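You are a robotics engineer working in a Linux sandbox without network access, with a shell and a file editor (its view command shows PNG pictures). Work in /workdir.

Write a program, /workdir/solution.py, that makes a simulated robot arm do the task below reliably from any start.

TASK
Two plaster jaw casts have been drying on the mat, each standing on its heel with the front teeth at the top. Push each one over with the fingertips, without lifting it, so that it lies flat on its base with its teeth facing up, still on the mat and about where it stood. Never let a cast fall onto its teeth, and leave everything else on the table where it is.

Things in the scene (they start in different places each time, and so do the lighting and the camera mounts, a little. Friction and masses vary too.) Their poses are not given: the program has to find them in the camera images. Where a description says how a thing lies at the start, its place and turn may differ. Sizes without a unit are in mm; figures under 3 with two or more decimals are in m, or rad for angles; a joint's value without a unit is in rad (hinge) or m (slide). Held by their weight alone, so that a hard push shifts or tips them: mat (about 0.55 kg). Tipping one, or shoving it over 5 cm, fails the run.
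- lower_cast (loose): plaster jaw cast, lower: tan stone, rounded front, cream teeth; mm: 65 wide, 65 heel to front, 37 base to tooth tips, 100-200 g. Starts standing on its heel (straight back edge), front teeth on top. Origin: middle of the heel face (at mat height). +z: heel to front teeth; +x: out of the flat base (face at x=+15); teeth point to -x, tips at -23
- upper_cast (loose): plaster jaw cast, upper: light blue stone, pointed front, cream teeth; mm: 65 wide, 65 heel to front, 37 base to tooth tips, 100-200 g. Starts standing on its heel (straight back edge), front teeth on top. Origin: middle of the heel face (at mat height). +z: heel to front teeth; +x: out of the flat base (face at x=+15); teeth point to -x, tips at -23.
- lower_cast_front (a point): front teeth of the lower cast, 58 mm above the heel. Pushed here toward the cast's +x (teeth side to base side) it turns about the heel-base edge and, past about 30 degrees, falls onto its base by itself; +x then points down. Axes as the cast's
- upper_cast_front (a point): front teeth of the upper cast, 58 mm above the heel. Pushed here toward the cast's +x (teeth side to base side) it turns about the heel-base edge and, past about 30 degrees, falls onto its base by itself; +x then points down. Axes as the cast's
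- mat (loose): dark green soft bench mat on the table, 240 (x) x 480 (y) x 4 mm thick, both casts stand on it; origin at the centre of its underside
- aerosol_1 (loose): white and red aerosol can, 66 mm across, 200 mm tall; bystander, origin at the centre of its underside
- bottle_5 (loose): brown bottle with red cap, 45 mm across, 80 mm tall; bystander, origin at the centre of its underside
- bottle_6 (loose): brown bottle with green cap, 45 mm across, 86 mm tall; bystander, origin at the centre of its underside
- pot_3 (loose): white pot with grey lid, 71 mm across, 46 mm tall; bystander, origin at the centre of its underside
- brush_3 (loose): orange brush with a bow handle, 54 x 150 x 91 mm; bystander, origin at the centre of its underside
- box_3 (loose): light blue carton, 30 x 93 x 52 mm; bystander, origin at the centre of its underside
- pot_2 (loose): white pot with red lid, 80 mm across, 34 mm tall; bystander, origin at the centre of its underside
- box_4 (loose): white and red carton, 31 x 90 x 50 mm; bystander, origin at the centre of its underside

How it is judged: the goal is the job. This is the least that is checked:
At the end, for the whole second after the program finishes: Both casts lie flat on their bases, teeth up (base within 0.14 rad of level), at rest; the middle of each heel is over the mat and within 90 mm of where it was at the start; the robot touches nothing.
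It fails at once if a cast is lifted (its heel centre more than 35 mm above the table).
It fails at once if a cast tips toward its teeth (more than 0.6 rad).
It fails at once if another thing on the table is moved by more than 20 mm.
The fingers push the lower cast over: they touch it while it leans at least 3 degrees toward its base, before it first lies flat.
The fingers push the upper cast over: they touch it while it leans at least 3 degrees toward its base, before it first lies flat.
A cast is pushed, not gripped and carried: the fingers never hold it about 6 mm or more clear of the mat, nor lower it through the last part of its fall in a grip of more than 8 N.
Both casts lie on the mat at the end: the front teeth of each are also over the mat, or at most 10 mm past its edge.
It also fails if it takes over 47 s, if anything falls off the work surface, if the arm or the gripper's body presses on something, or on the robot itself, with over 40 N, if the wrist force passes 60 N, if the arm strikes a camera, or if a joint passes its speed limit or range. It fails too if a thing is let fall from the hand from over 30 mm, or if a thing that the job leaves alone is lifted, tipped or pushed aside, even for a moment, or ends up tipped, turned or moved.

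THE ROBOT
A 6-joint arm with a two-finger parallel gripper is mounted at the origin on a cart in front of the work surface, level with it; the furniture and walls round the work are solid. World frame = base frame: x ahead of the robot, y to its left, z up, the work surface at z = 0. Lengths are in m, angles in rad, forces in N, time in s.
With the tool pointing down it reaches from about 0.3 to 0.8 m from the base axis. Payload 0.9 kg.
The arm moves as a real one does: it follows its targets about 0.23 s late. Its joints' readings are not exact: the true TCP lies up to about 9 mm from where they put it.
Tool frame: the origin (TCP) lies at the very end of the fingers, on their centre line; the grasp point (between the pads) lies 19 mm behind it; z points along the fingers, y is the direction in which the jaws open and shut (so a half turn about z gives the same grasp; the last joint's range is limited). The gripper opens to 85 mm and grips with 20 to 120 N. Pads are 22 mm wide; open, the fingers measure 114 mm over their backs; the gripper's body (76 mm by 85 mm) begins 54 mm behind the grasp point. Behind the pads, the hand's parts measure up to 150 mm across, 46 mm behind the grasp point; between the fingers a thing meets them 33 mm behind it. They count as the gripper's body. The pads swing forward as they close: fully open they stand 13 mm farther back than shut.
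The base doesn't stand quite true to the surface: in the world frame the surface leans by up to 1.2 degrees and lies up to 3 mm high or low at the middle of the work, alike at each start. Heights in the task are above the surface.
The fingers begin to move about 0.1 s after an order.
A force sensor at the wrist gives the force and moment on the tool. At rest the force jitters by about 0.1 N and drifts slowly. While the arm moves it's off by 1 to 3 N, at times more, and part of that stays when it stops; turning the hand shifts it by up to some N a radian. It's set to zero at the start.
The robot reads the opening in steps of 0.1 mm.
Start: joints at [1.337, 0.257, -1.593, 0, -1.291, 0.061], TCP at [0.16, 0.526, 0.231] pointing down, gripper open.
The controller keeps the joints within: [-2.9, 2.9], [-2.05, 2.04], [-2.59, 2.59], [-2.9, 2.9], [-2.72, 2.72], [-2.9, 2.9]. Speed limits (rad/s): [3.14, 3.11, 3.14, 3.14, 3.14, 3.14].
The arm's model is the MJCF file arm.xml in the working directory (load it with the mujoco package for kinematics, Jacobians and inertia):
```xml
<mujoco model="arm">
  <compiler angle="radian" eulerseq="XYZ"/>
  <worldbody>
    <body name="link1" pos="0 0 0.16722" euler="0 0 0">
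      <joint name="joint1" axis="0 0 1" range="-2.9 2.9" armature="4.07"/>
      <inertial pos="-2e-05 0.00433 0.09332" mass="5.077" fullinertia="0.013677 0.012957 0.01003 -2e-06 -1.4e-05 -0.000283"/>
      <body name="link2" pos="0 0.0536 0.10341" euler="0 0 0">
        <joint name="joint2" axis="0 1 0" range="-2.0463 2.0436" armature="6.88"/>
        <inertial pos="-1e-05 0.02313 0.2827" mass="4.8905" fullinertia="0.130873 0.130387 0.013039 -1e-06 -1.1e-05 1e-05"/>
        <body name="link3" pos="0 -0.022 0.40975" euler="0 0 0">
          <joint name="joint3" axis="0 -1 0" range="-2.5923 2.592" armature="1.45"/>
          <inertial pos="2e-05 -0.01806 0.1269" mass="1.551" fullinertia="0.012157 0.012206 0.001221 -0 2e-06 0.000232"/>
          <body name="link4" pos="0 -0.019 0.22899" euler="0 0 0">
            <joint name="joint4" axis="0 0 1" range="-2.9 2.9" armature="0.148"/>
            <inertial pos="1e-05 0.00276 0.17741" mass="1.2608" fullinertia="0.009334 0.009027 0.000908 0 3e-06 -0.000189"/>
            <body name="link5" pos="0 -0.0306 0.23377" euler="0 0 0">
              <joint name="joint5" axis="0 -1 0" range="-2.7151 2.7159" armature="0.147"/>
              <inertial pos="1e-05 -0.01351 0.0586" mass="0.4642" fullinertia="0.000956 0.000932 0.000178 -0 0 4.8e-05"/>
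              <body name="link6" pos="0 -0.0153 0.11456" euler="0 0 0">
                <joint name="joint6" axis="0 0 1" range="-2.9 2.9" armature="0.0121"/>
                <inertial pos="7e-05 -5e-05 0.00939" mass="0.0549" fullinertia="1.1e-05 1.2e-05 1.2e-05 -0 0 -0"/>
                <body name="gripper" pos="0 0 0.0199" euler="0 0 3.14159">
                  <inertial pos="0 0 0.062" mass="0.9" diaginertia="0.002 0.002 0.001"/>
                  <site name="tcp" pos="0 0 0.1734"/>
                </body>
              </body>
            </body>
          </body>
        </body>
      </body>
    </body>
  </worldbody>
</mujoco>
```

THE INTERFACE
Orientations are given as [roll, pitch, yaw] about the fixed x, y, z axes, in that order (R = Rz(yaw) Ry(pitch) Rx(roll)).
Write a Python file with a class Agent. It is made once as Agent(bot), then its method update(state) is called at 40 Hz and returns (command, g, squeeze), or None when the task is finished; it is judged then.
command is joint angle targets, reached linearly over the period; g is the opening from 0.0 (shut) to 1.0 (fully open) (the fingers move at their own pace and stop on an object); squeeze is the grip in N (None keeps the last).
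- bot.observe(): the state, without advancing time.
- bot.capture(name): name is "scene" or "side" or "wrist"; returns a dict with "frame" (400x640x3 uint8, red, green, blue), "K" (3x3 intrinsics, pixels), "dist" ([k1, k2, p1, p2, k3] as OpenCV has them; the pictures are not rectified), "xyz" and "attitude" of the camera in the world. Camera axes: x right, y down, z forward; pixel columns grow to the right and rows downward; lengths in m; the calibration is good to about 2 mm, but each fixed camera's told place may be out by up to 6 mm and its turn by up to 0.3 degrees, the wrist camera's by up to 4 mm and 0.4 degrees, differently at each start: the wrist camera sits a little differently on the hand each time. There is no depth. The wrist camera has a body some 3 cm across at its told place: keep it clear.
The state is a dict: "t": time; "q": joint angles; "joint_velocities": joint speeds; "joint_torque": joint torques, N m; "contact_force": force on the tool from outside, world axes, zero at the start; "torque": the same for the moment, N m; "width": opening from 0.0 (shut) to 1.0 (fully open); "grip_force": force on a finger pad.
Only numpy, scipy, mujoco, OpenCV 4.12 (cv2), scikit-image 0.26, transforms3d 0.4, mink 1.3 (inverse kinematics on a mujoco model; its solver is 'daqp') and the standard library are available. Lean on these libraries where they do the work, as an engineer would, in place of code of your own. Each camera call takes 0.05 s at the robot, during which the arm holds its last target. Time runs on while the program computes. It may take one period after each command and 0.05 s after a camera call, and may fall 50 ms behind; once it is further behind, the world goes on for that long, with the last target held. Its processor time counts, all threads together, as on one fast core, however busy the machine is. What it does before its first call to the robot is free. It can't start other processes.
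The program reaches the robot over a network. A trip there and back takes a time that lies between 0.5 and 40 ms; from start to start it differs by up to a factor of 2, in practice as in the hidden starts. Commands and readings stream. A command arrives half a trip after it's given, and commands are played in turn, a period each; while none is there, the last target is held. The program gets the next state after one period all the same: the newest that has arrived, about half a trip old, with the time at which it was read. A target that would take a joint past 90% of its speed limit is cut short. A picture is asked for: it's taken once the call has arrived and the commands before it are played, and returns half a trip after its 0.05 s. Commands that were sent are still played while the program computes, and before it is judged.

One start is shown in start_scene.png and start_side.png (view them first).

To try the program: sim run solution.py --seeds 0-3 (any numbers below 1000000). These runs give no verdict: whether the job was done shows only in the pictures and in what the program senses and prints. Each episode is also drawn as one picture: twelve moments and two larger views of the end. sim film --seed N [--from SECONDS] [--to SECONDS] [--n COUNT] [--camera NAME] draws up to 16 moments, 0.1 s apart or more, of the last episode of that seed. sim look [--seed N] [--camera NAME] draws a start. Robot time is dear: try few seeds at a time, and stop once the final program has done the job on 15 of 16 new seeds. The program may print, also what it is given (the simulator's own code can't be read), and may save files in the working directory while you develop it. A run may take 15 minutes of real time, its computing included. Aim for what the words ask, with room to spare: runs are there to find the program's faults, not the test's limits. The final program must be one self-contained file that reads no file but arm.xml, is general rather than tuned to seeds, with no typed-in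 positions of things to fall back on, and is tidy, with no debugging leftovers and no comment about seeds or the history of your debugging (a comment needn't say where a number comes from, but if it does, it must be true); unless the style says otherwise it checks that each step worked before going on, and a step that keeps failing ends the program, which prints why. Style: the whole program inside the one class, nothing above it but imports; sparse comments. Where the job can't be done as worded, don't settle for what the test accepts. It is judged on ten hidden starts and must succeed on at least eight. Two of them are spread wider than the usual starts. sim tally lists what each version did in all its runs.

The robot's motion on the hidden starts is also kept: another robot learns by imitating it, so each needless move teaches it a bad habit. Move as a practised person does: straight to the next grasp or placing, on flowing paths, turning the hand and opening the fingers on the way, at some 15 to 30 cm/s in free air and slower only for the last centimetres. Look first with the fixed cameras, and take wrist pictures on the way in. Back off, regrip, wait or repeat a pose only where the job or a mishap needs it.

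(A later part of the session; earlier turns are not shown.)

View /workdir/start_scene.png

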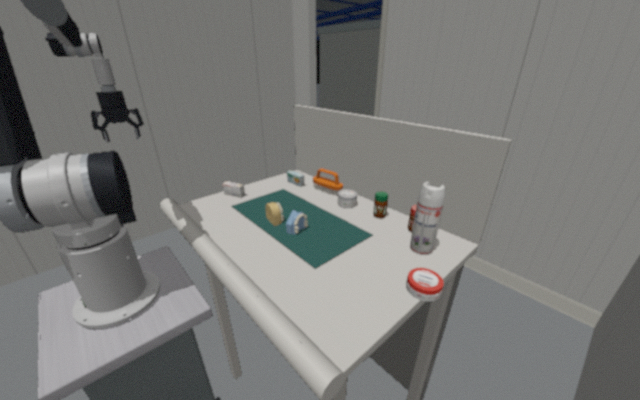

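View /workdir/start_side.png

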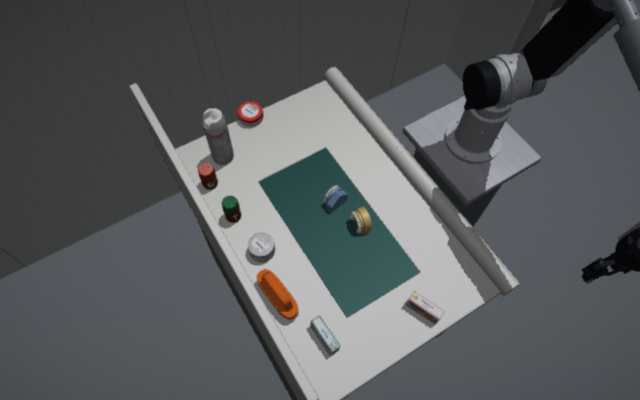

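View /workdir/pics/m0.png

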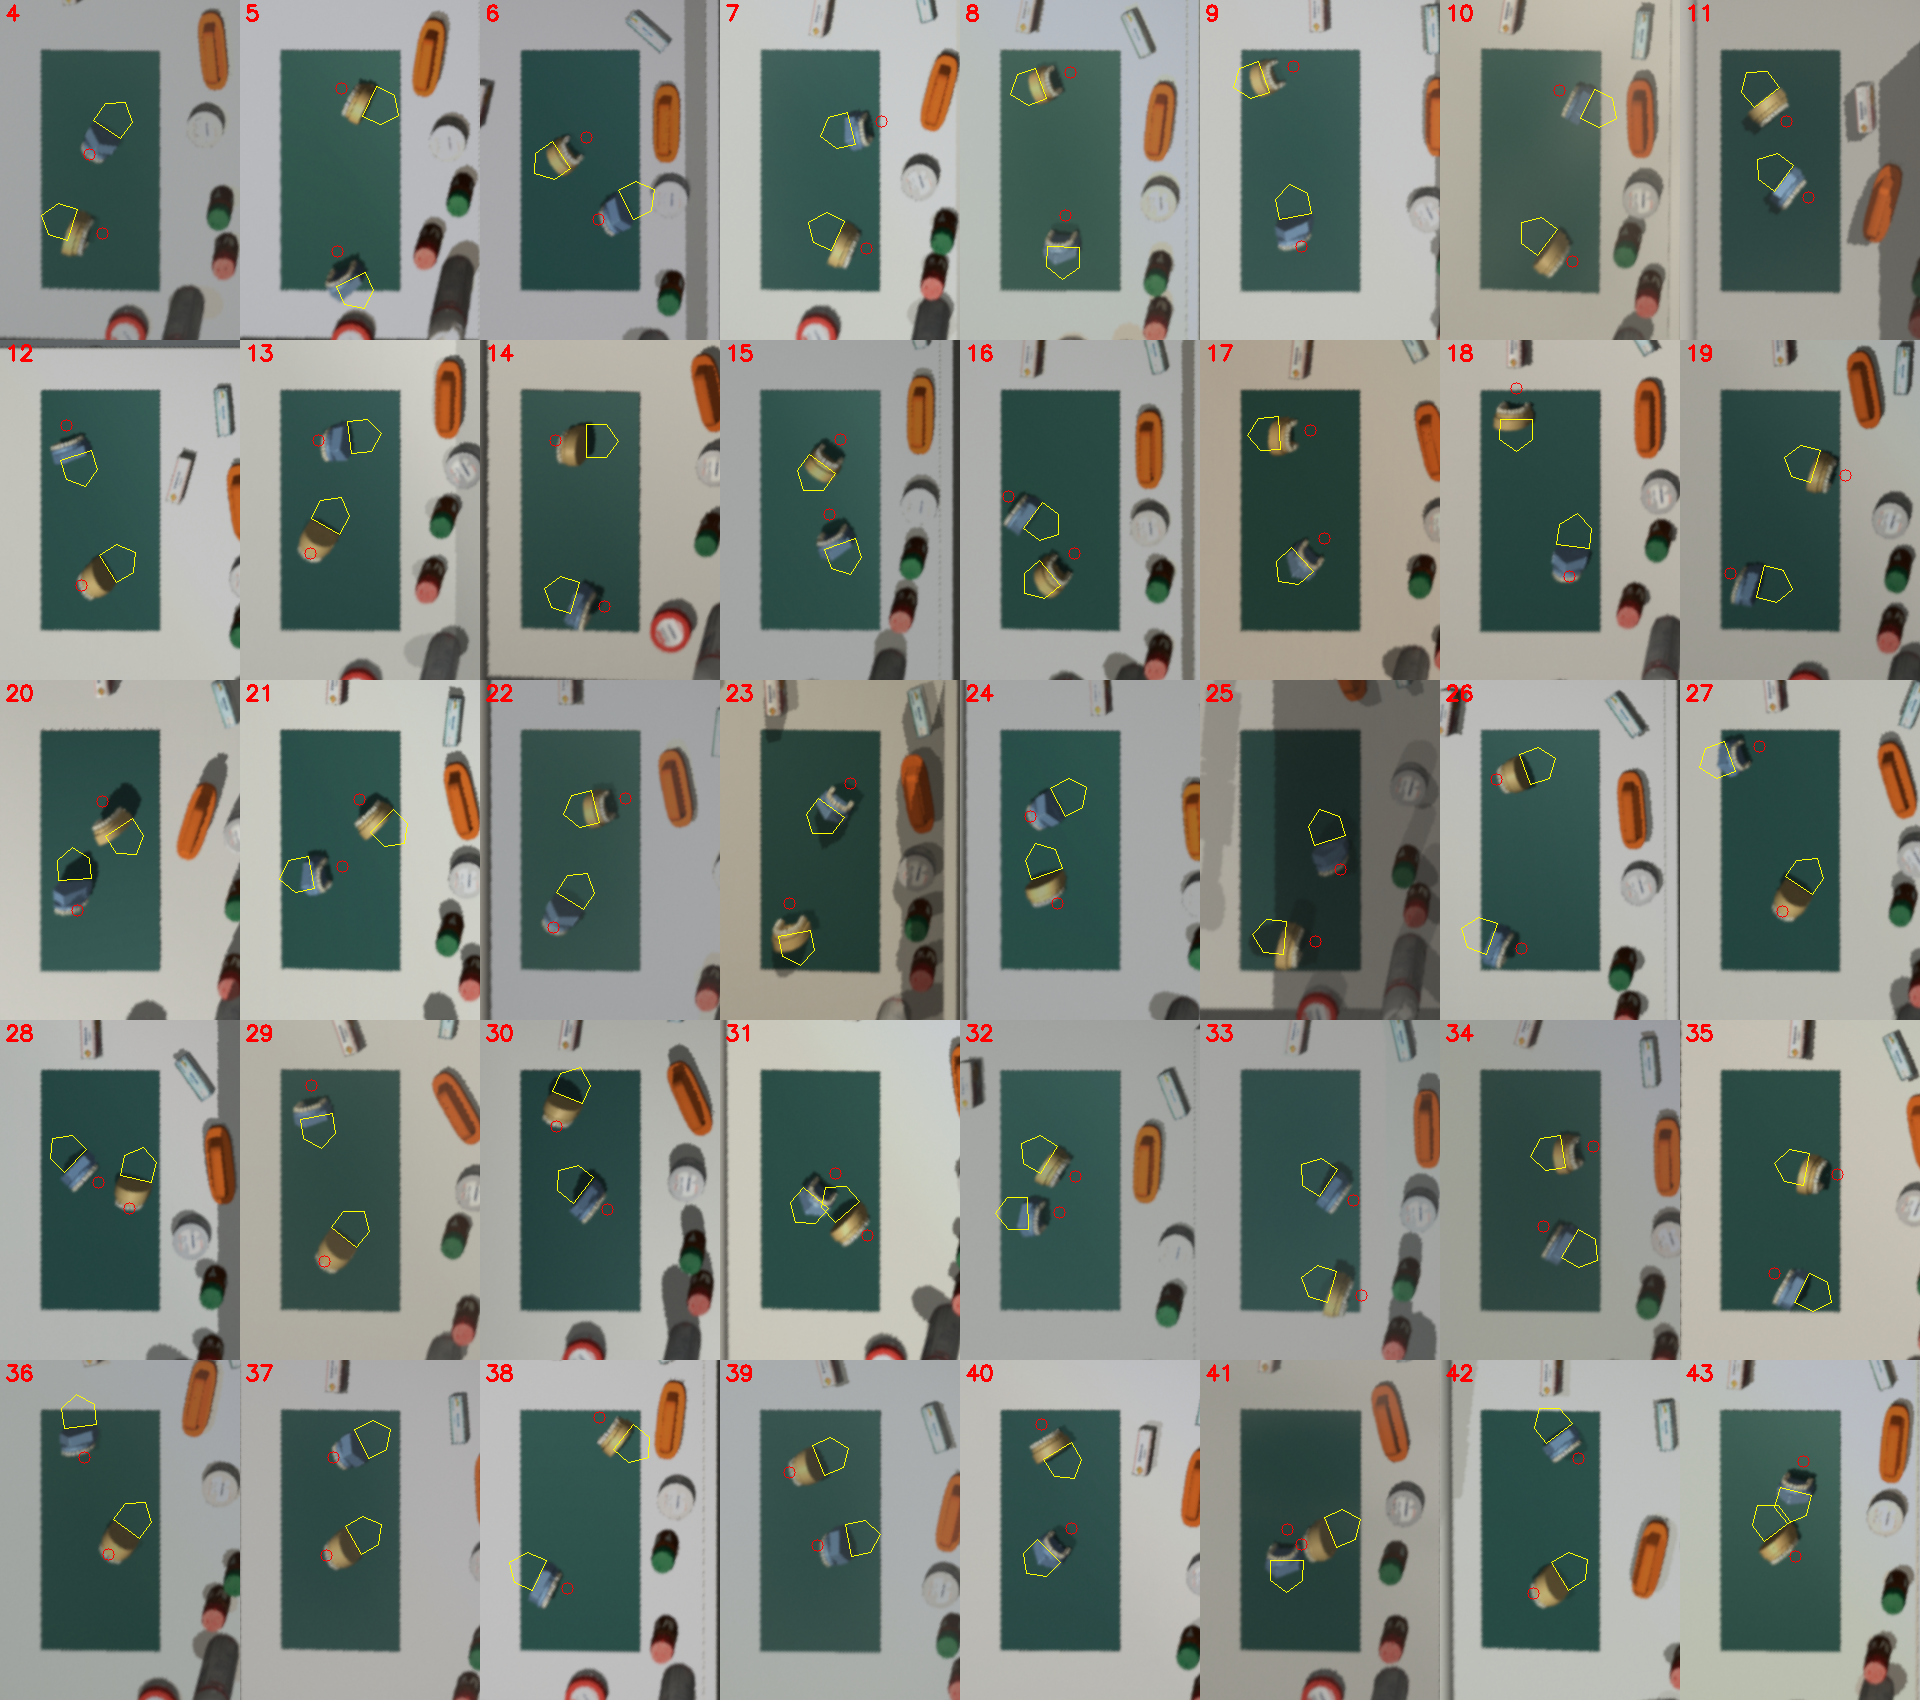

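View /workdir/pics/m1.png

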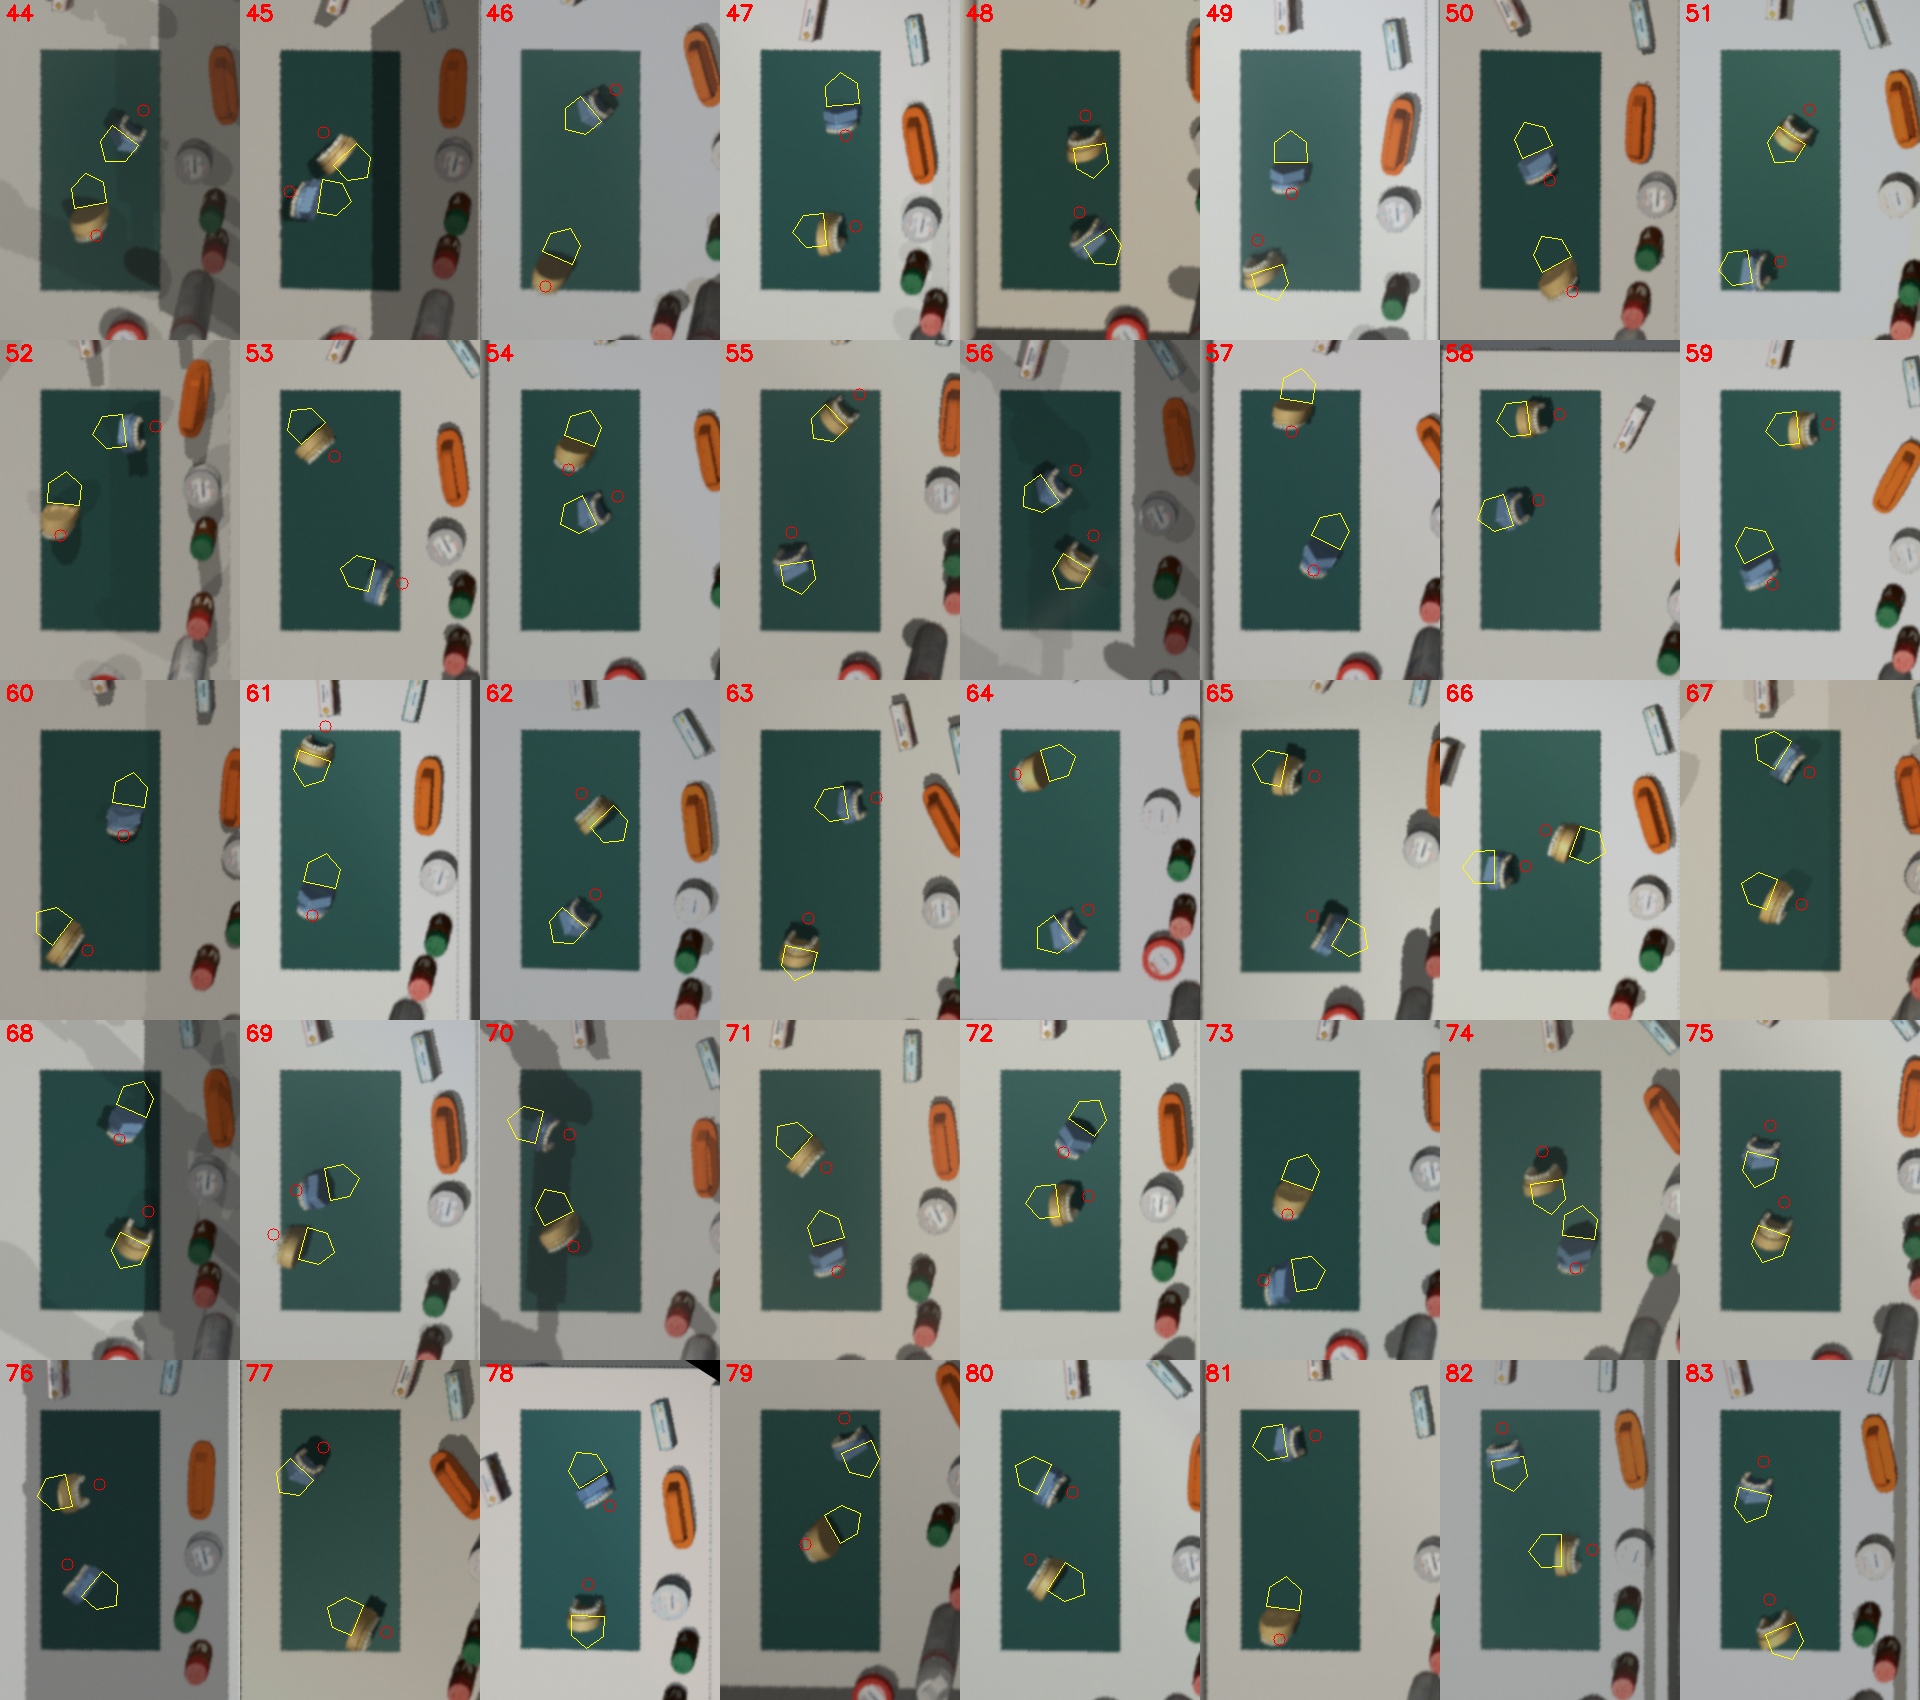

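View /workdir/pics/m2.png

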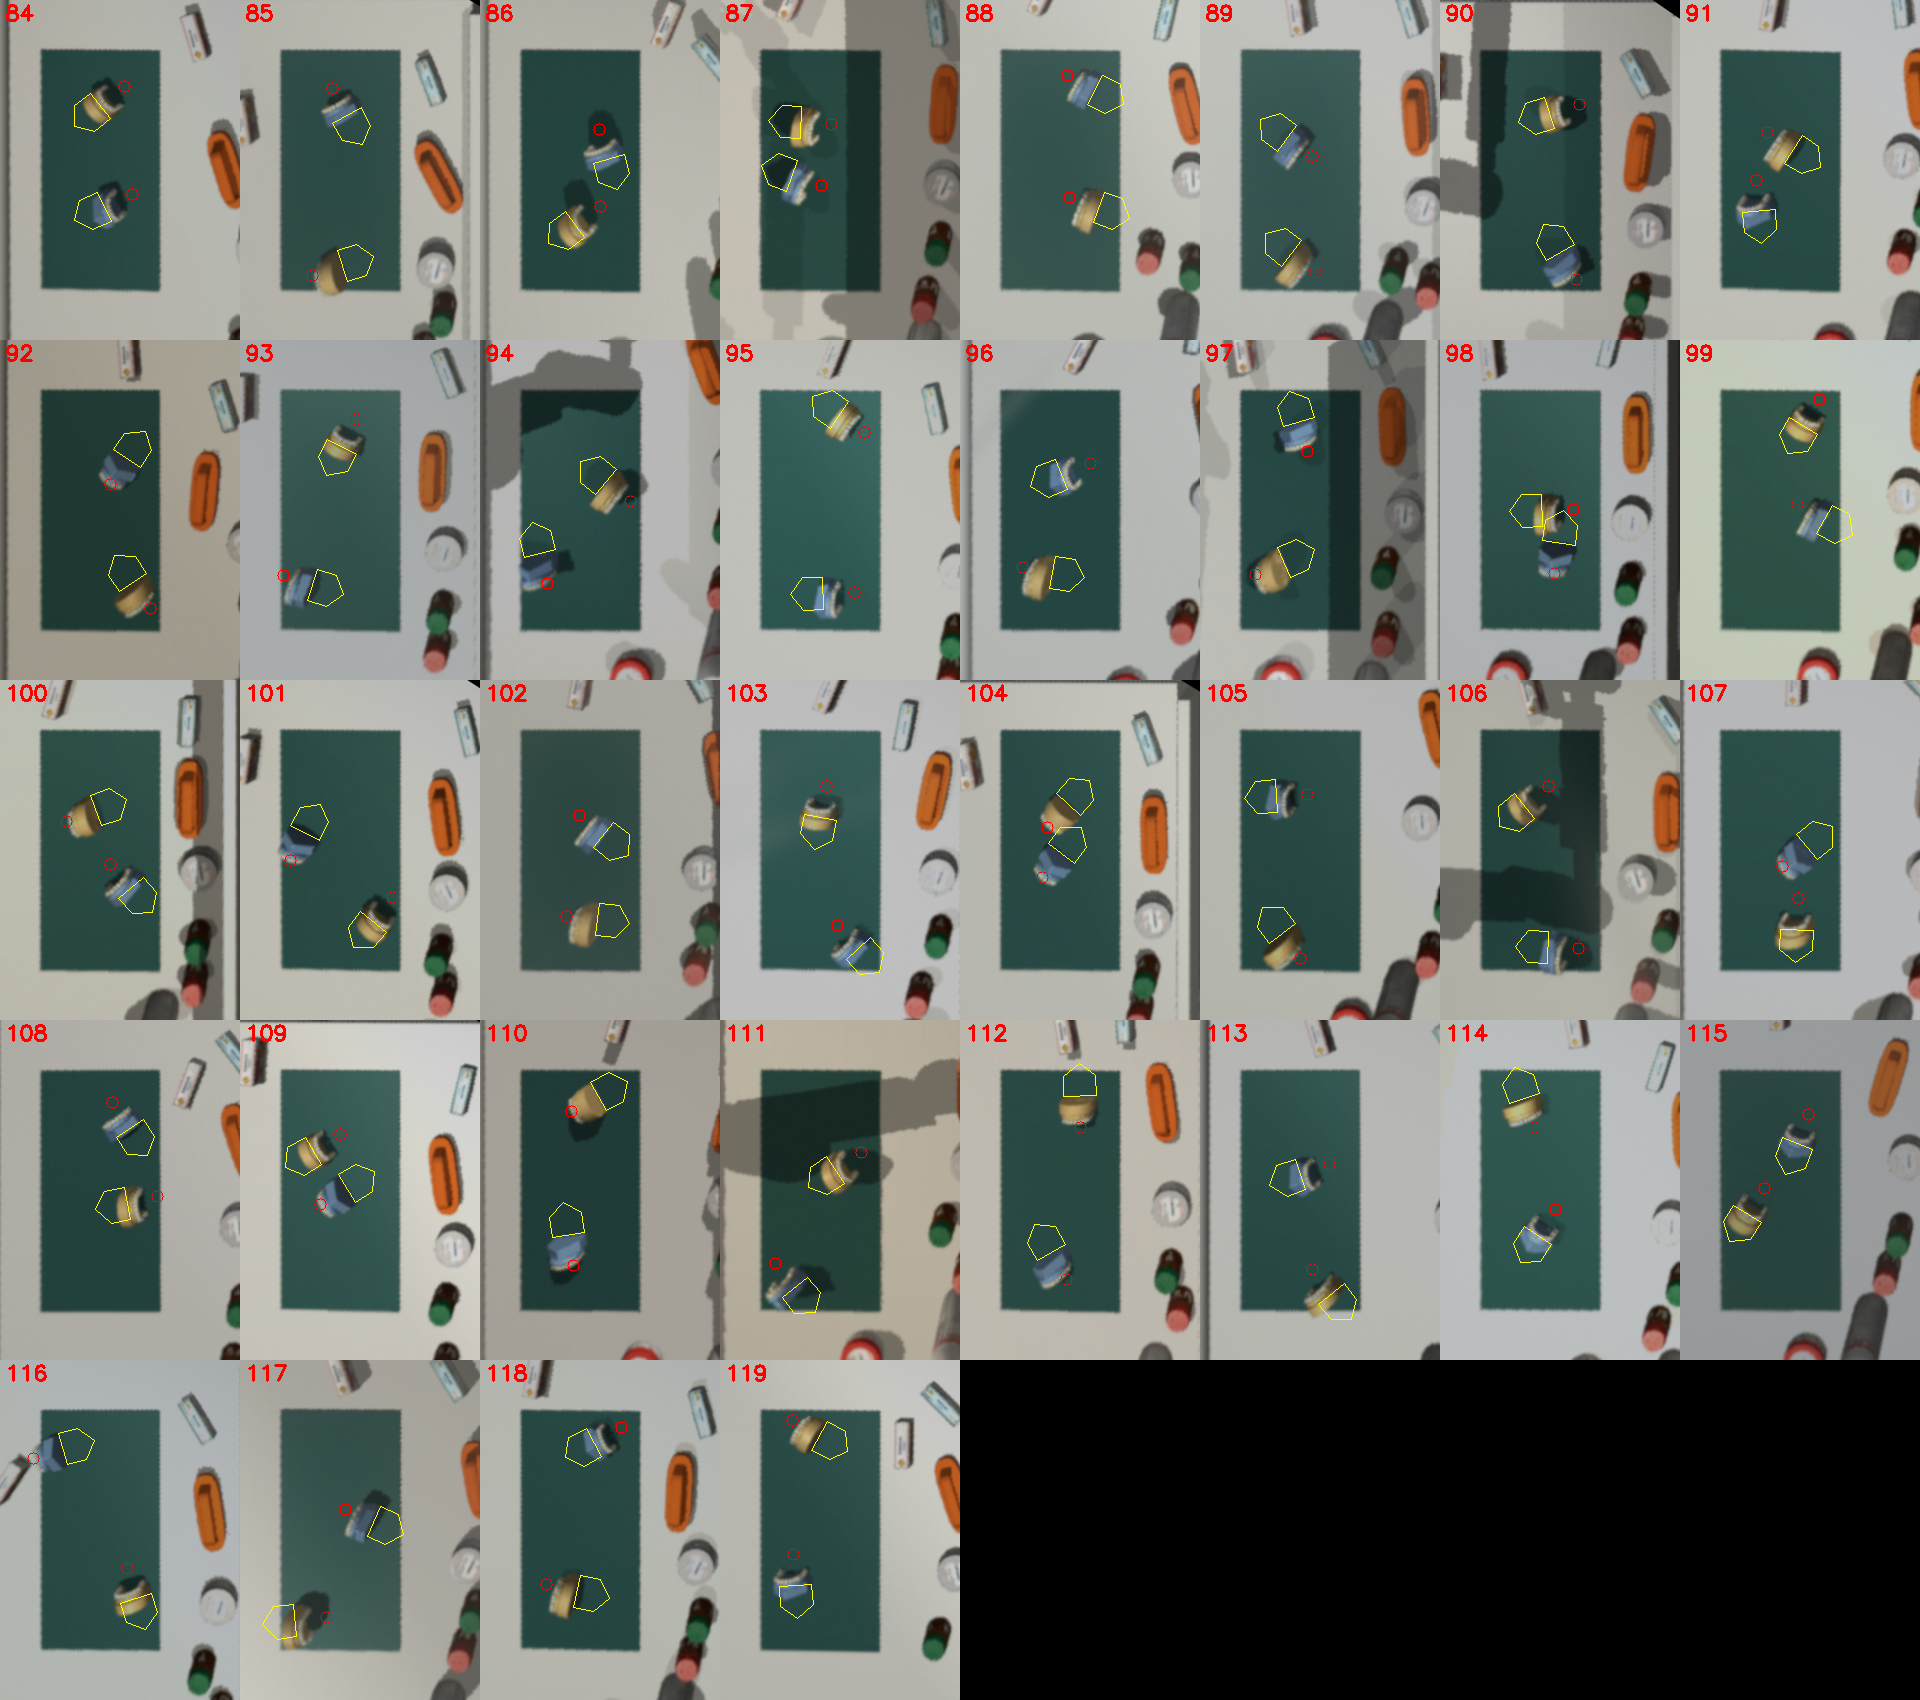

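```bash
cd /workdir; for s in $(seq 4 27); do f=$(sim look --seed $s --camera wrist | awk '{print $2}'); mv $f looks/wrist_$s.png; done; python - <<'E'
import cv2,numpy as np
o=[]
for s in range(4,28):
    im=cv2.imread(f'looks/wrist_{s}.png'); t=np.hstack([im[245:345,140:240],im[245:345,385:485]])
    o.append(cv2.resize(cv2.convertScaleAbs(t,alpha=1.5),None,fx=2.4,fy=2.4,interpolation=cv2.INTER_CUBIC))
cv2.imwrite('pics/z.png',np.vstack([np.hstack(o[i:i+4]) for i in range(0,24,4)]))
E
```

View /workdir/pics/z.png

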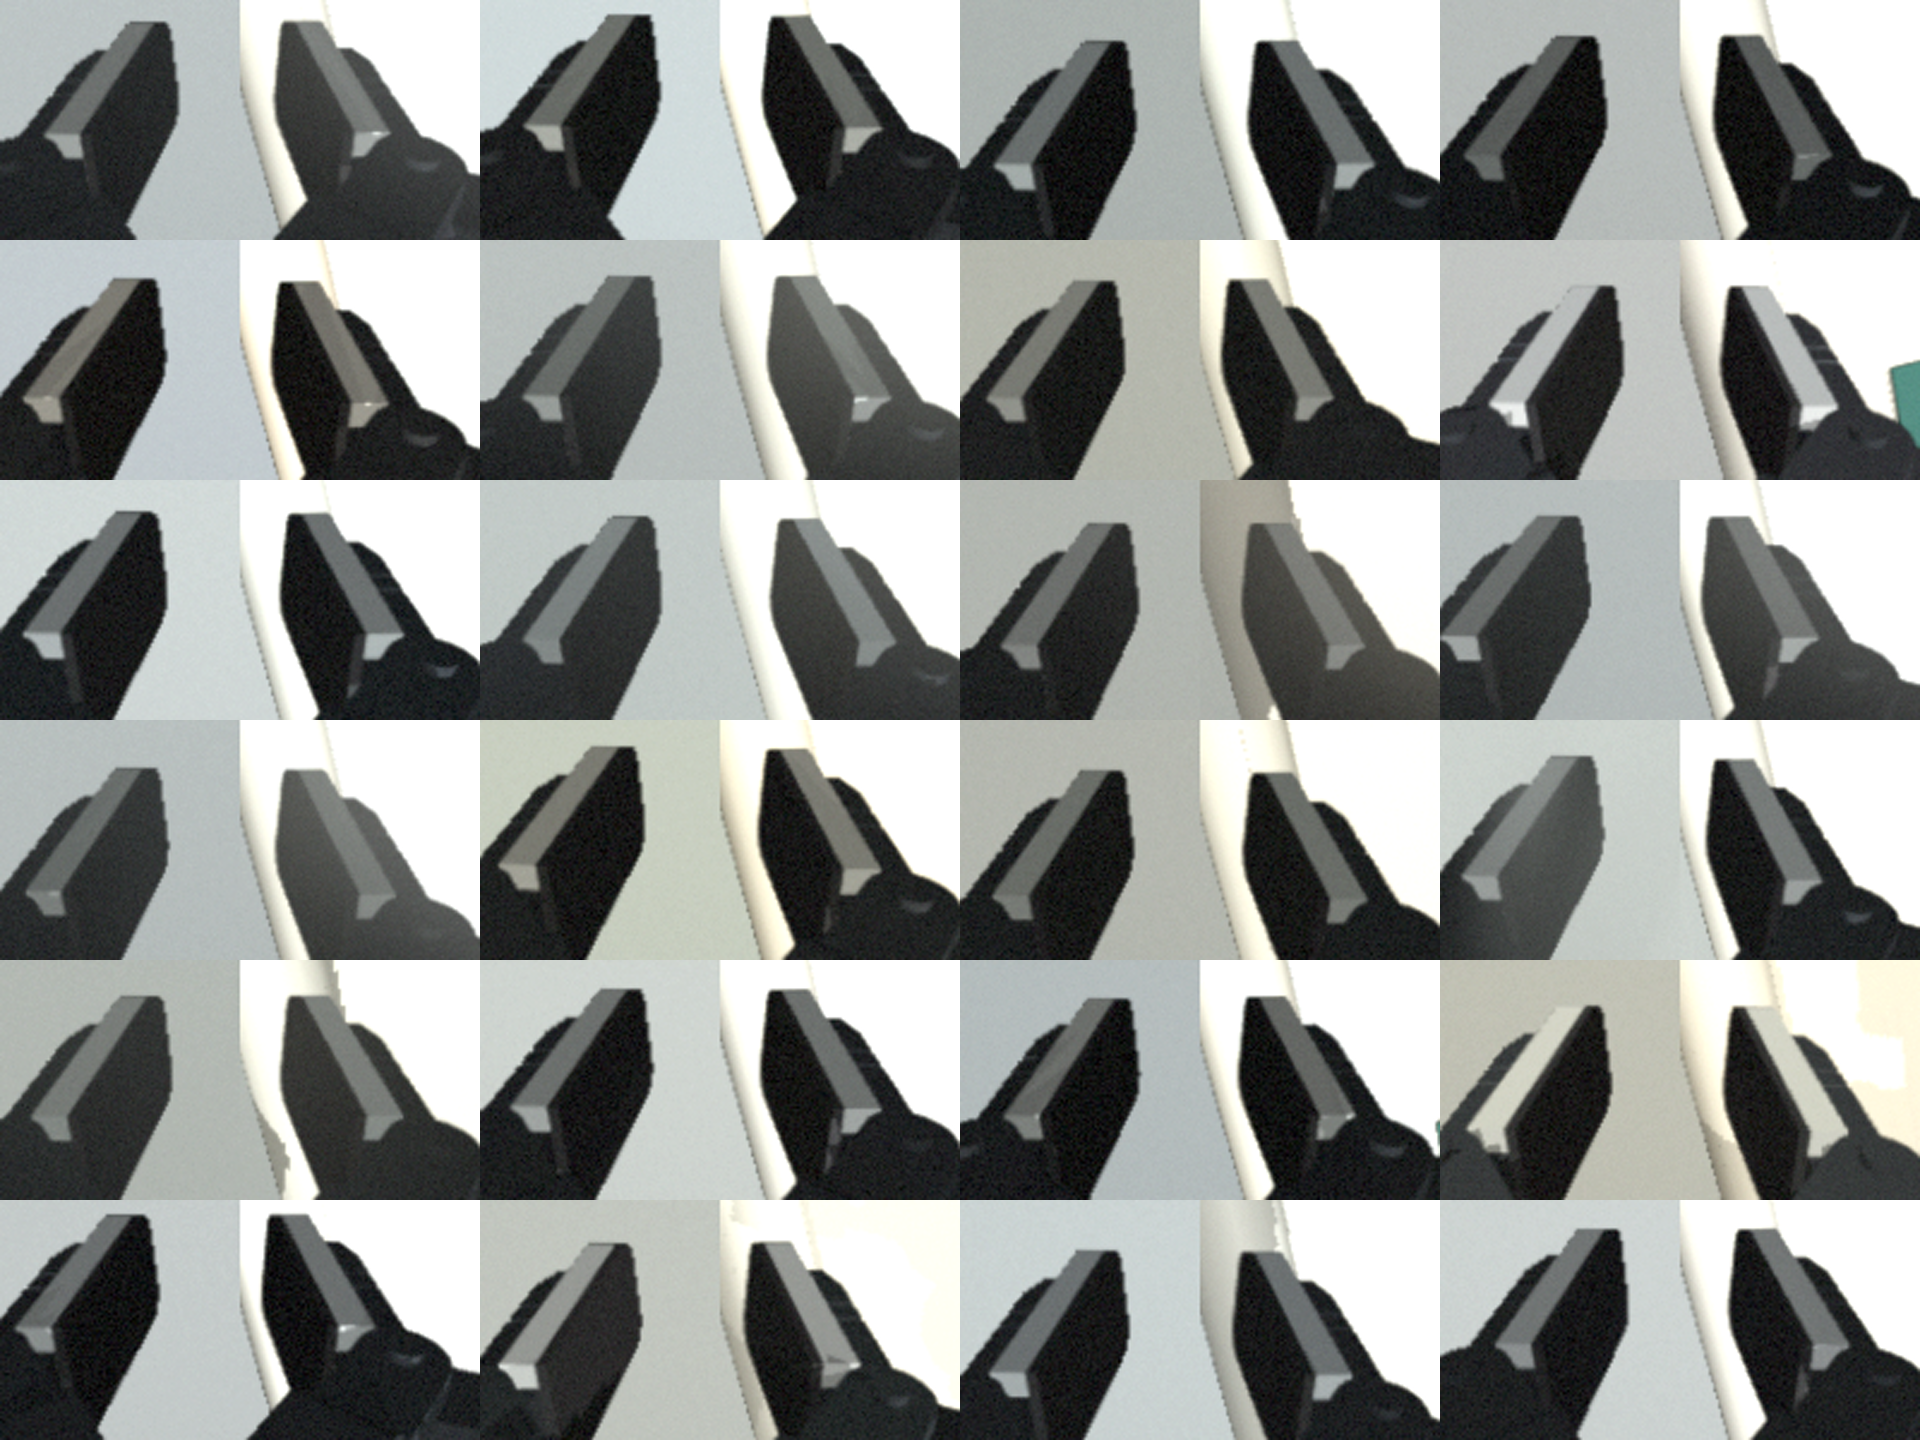

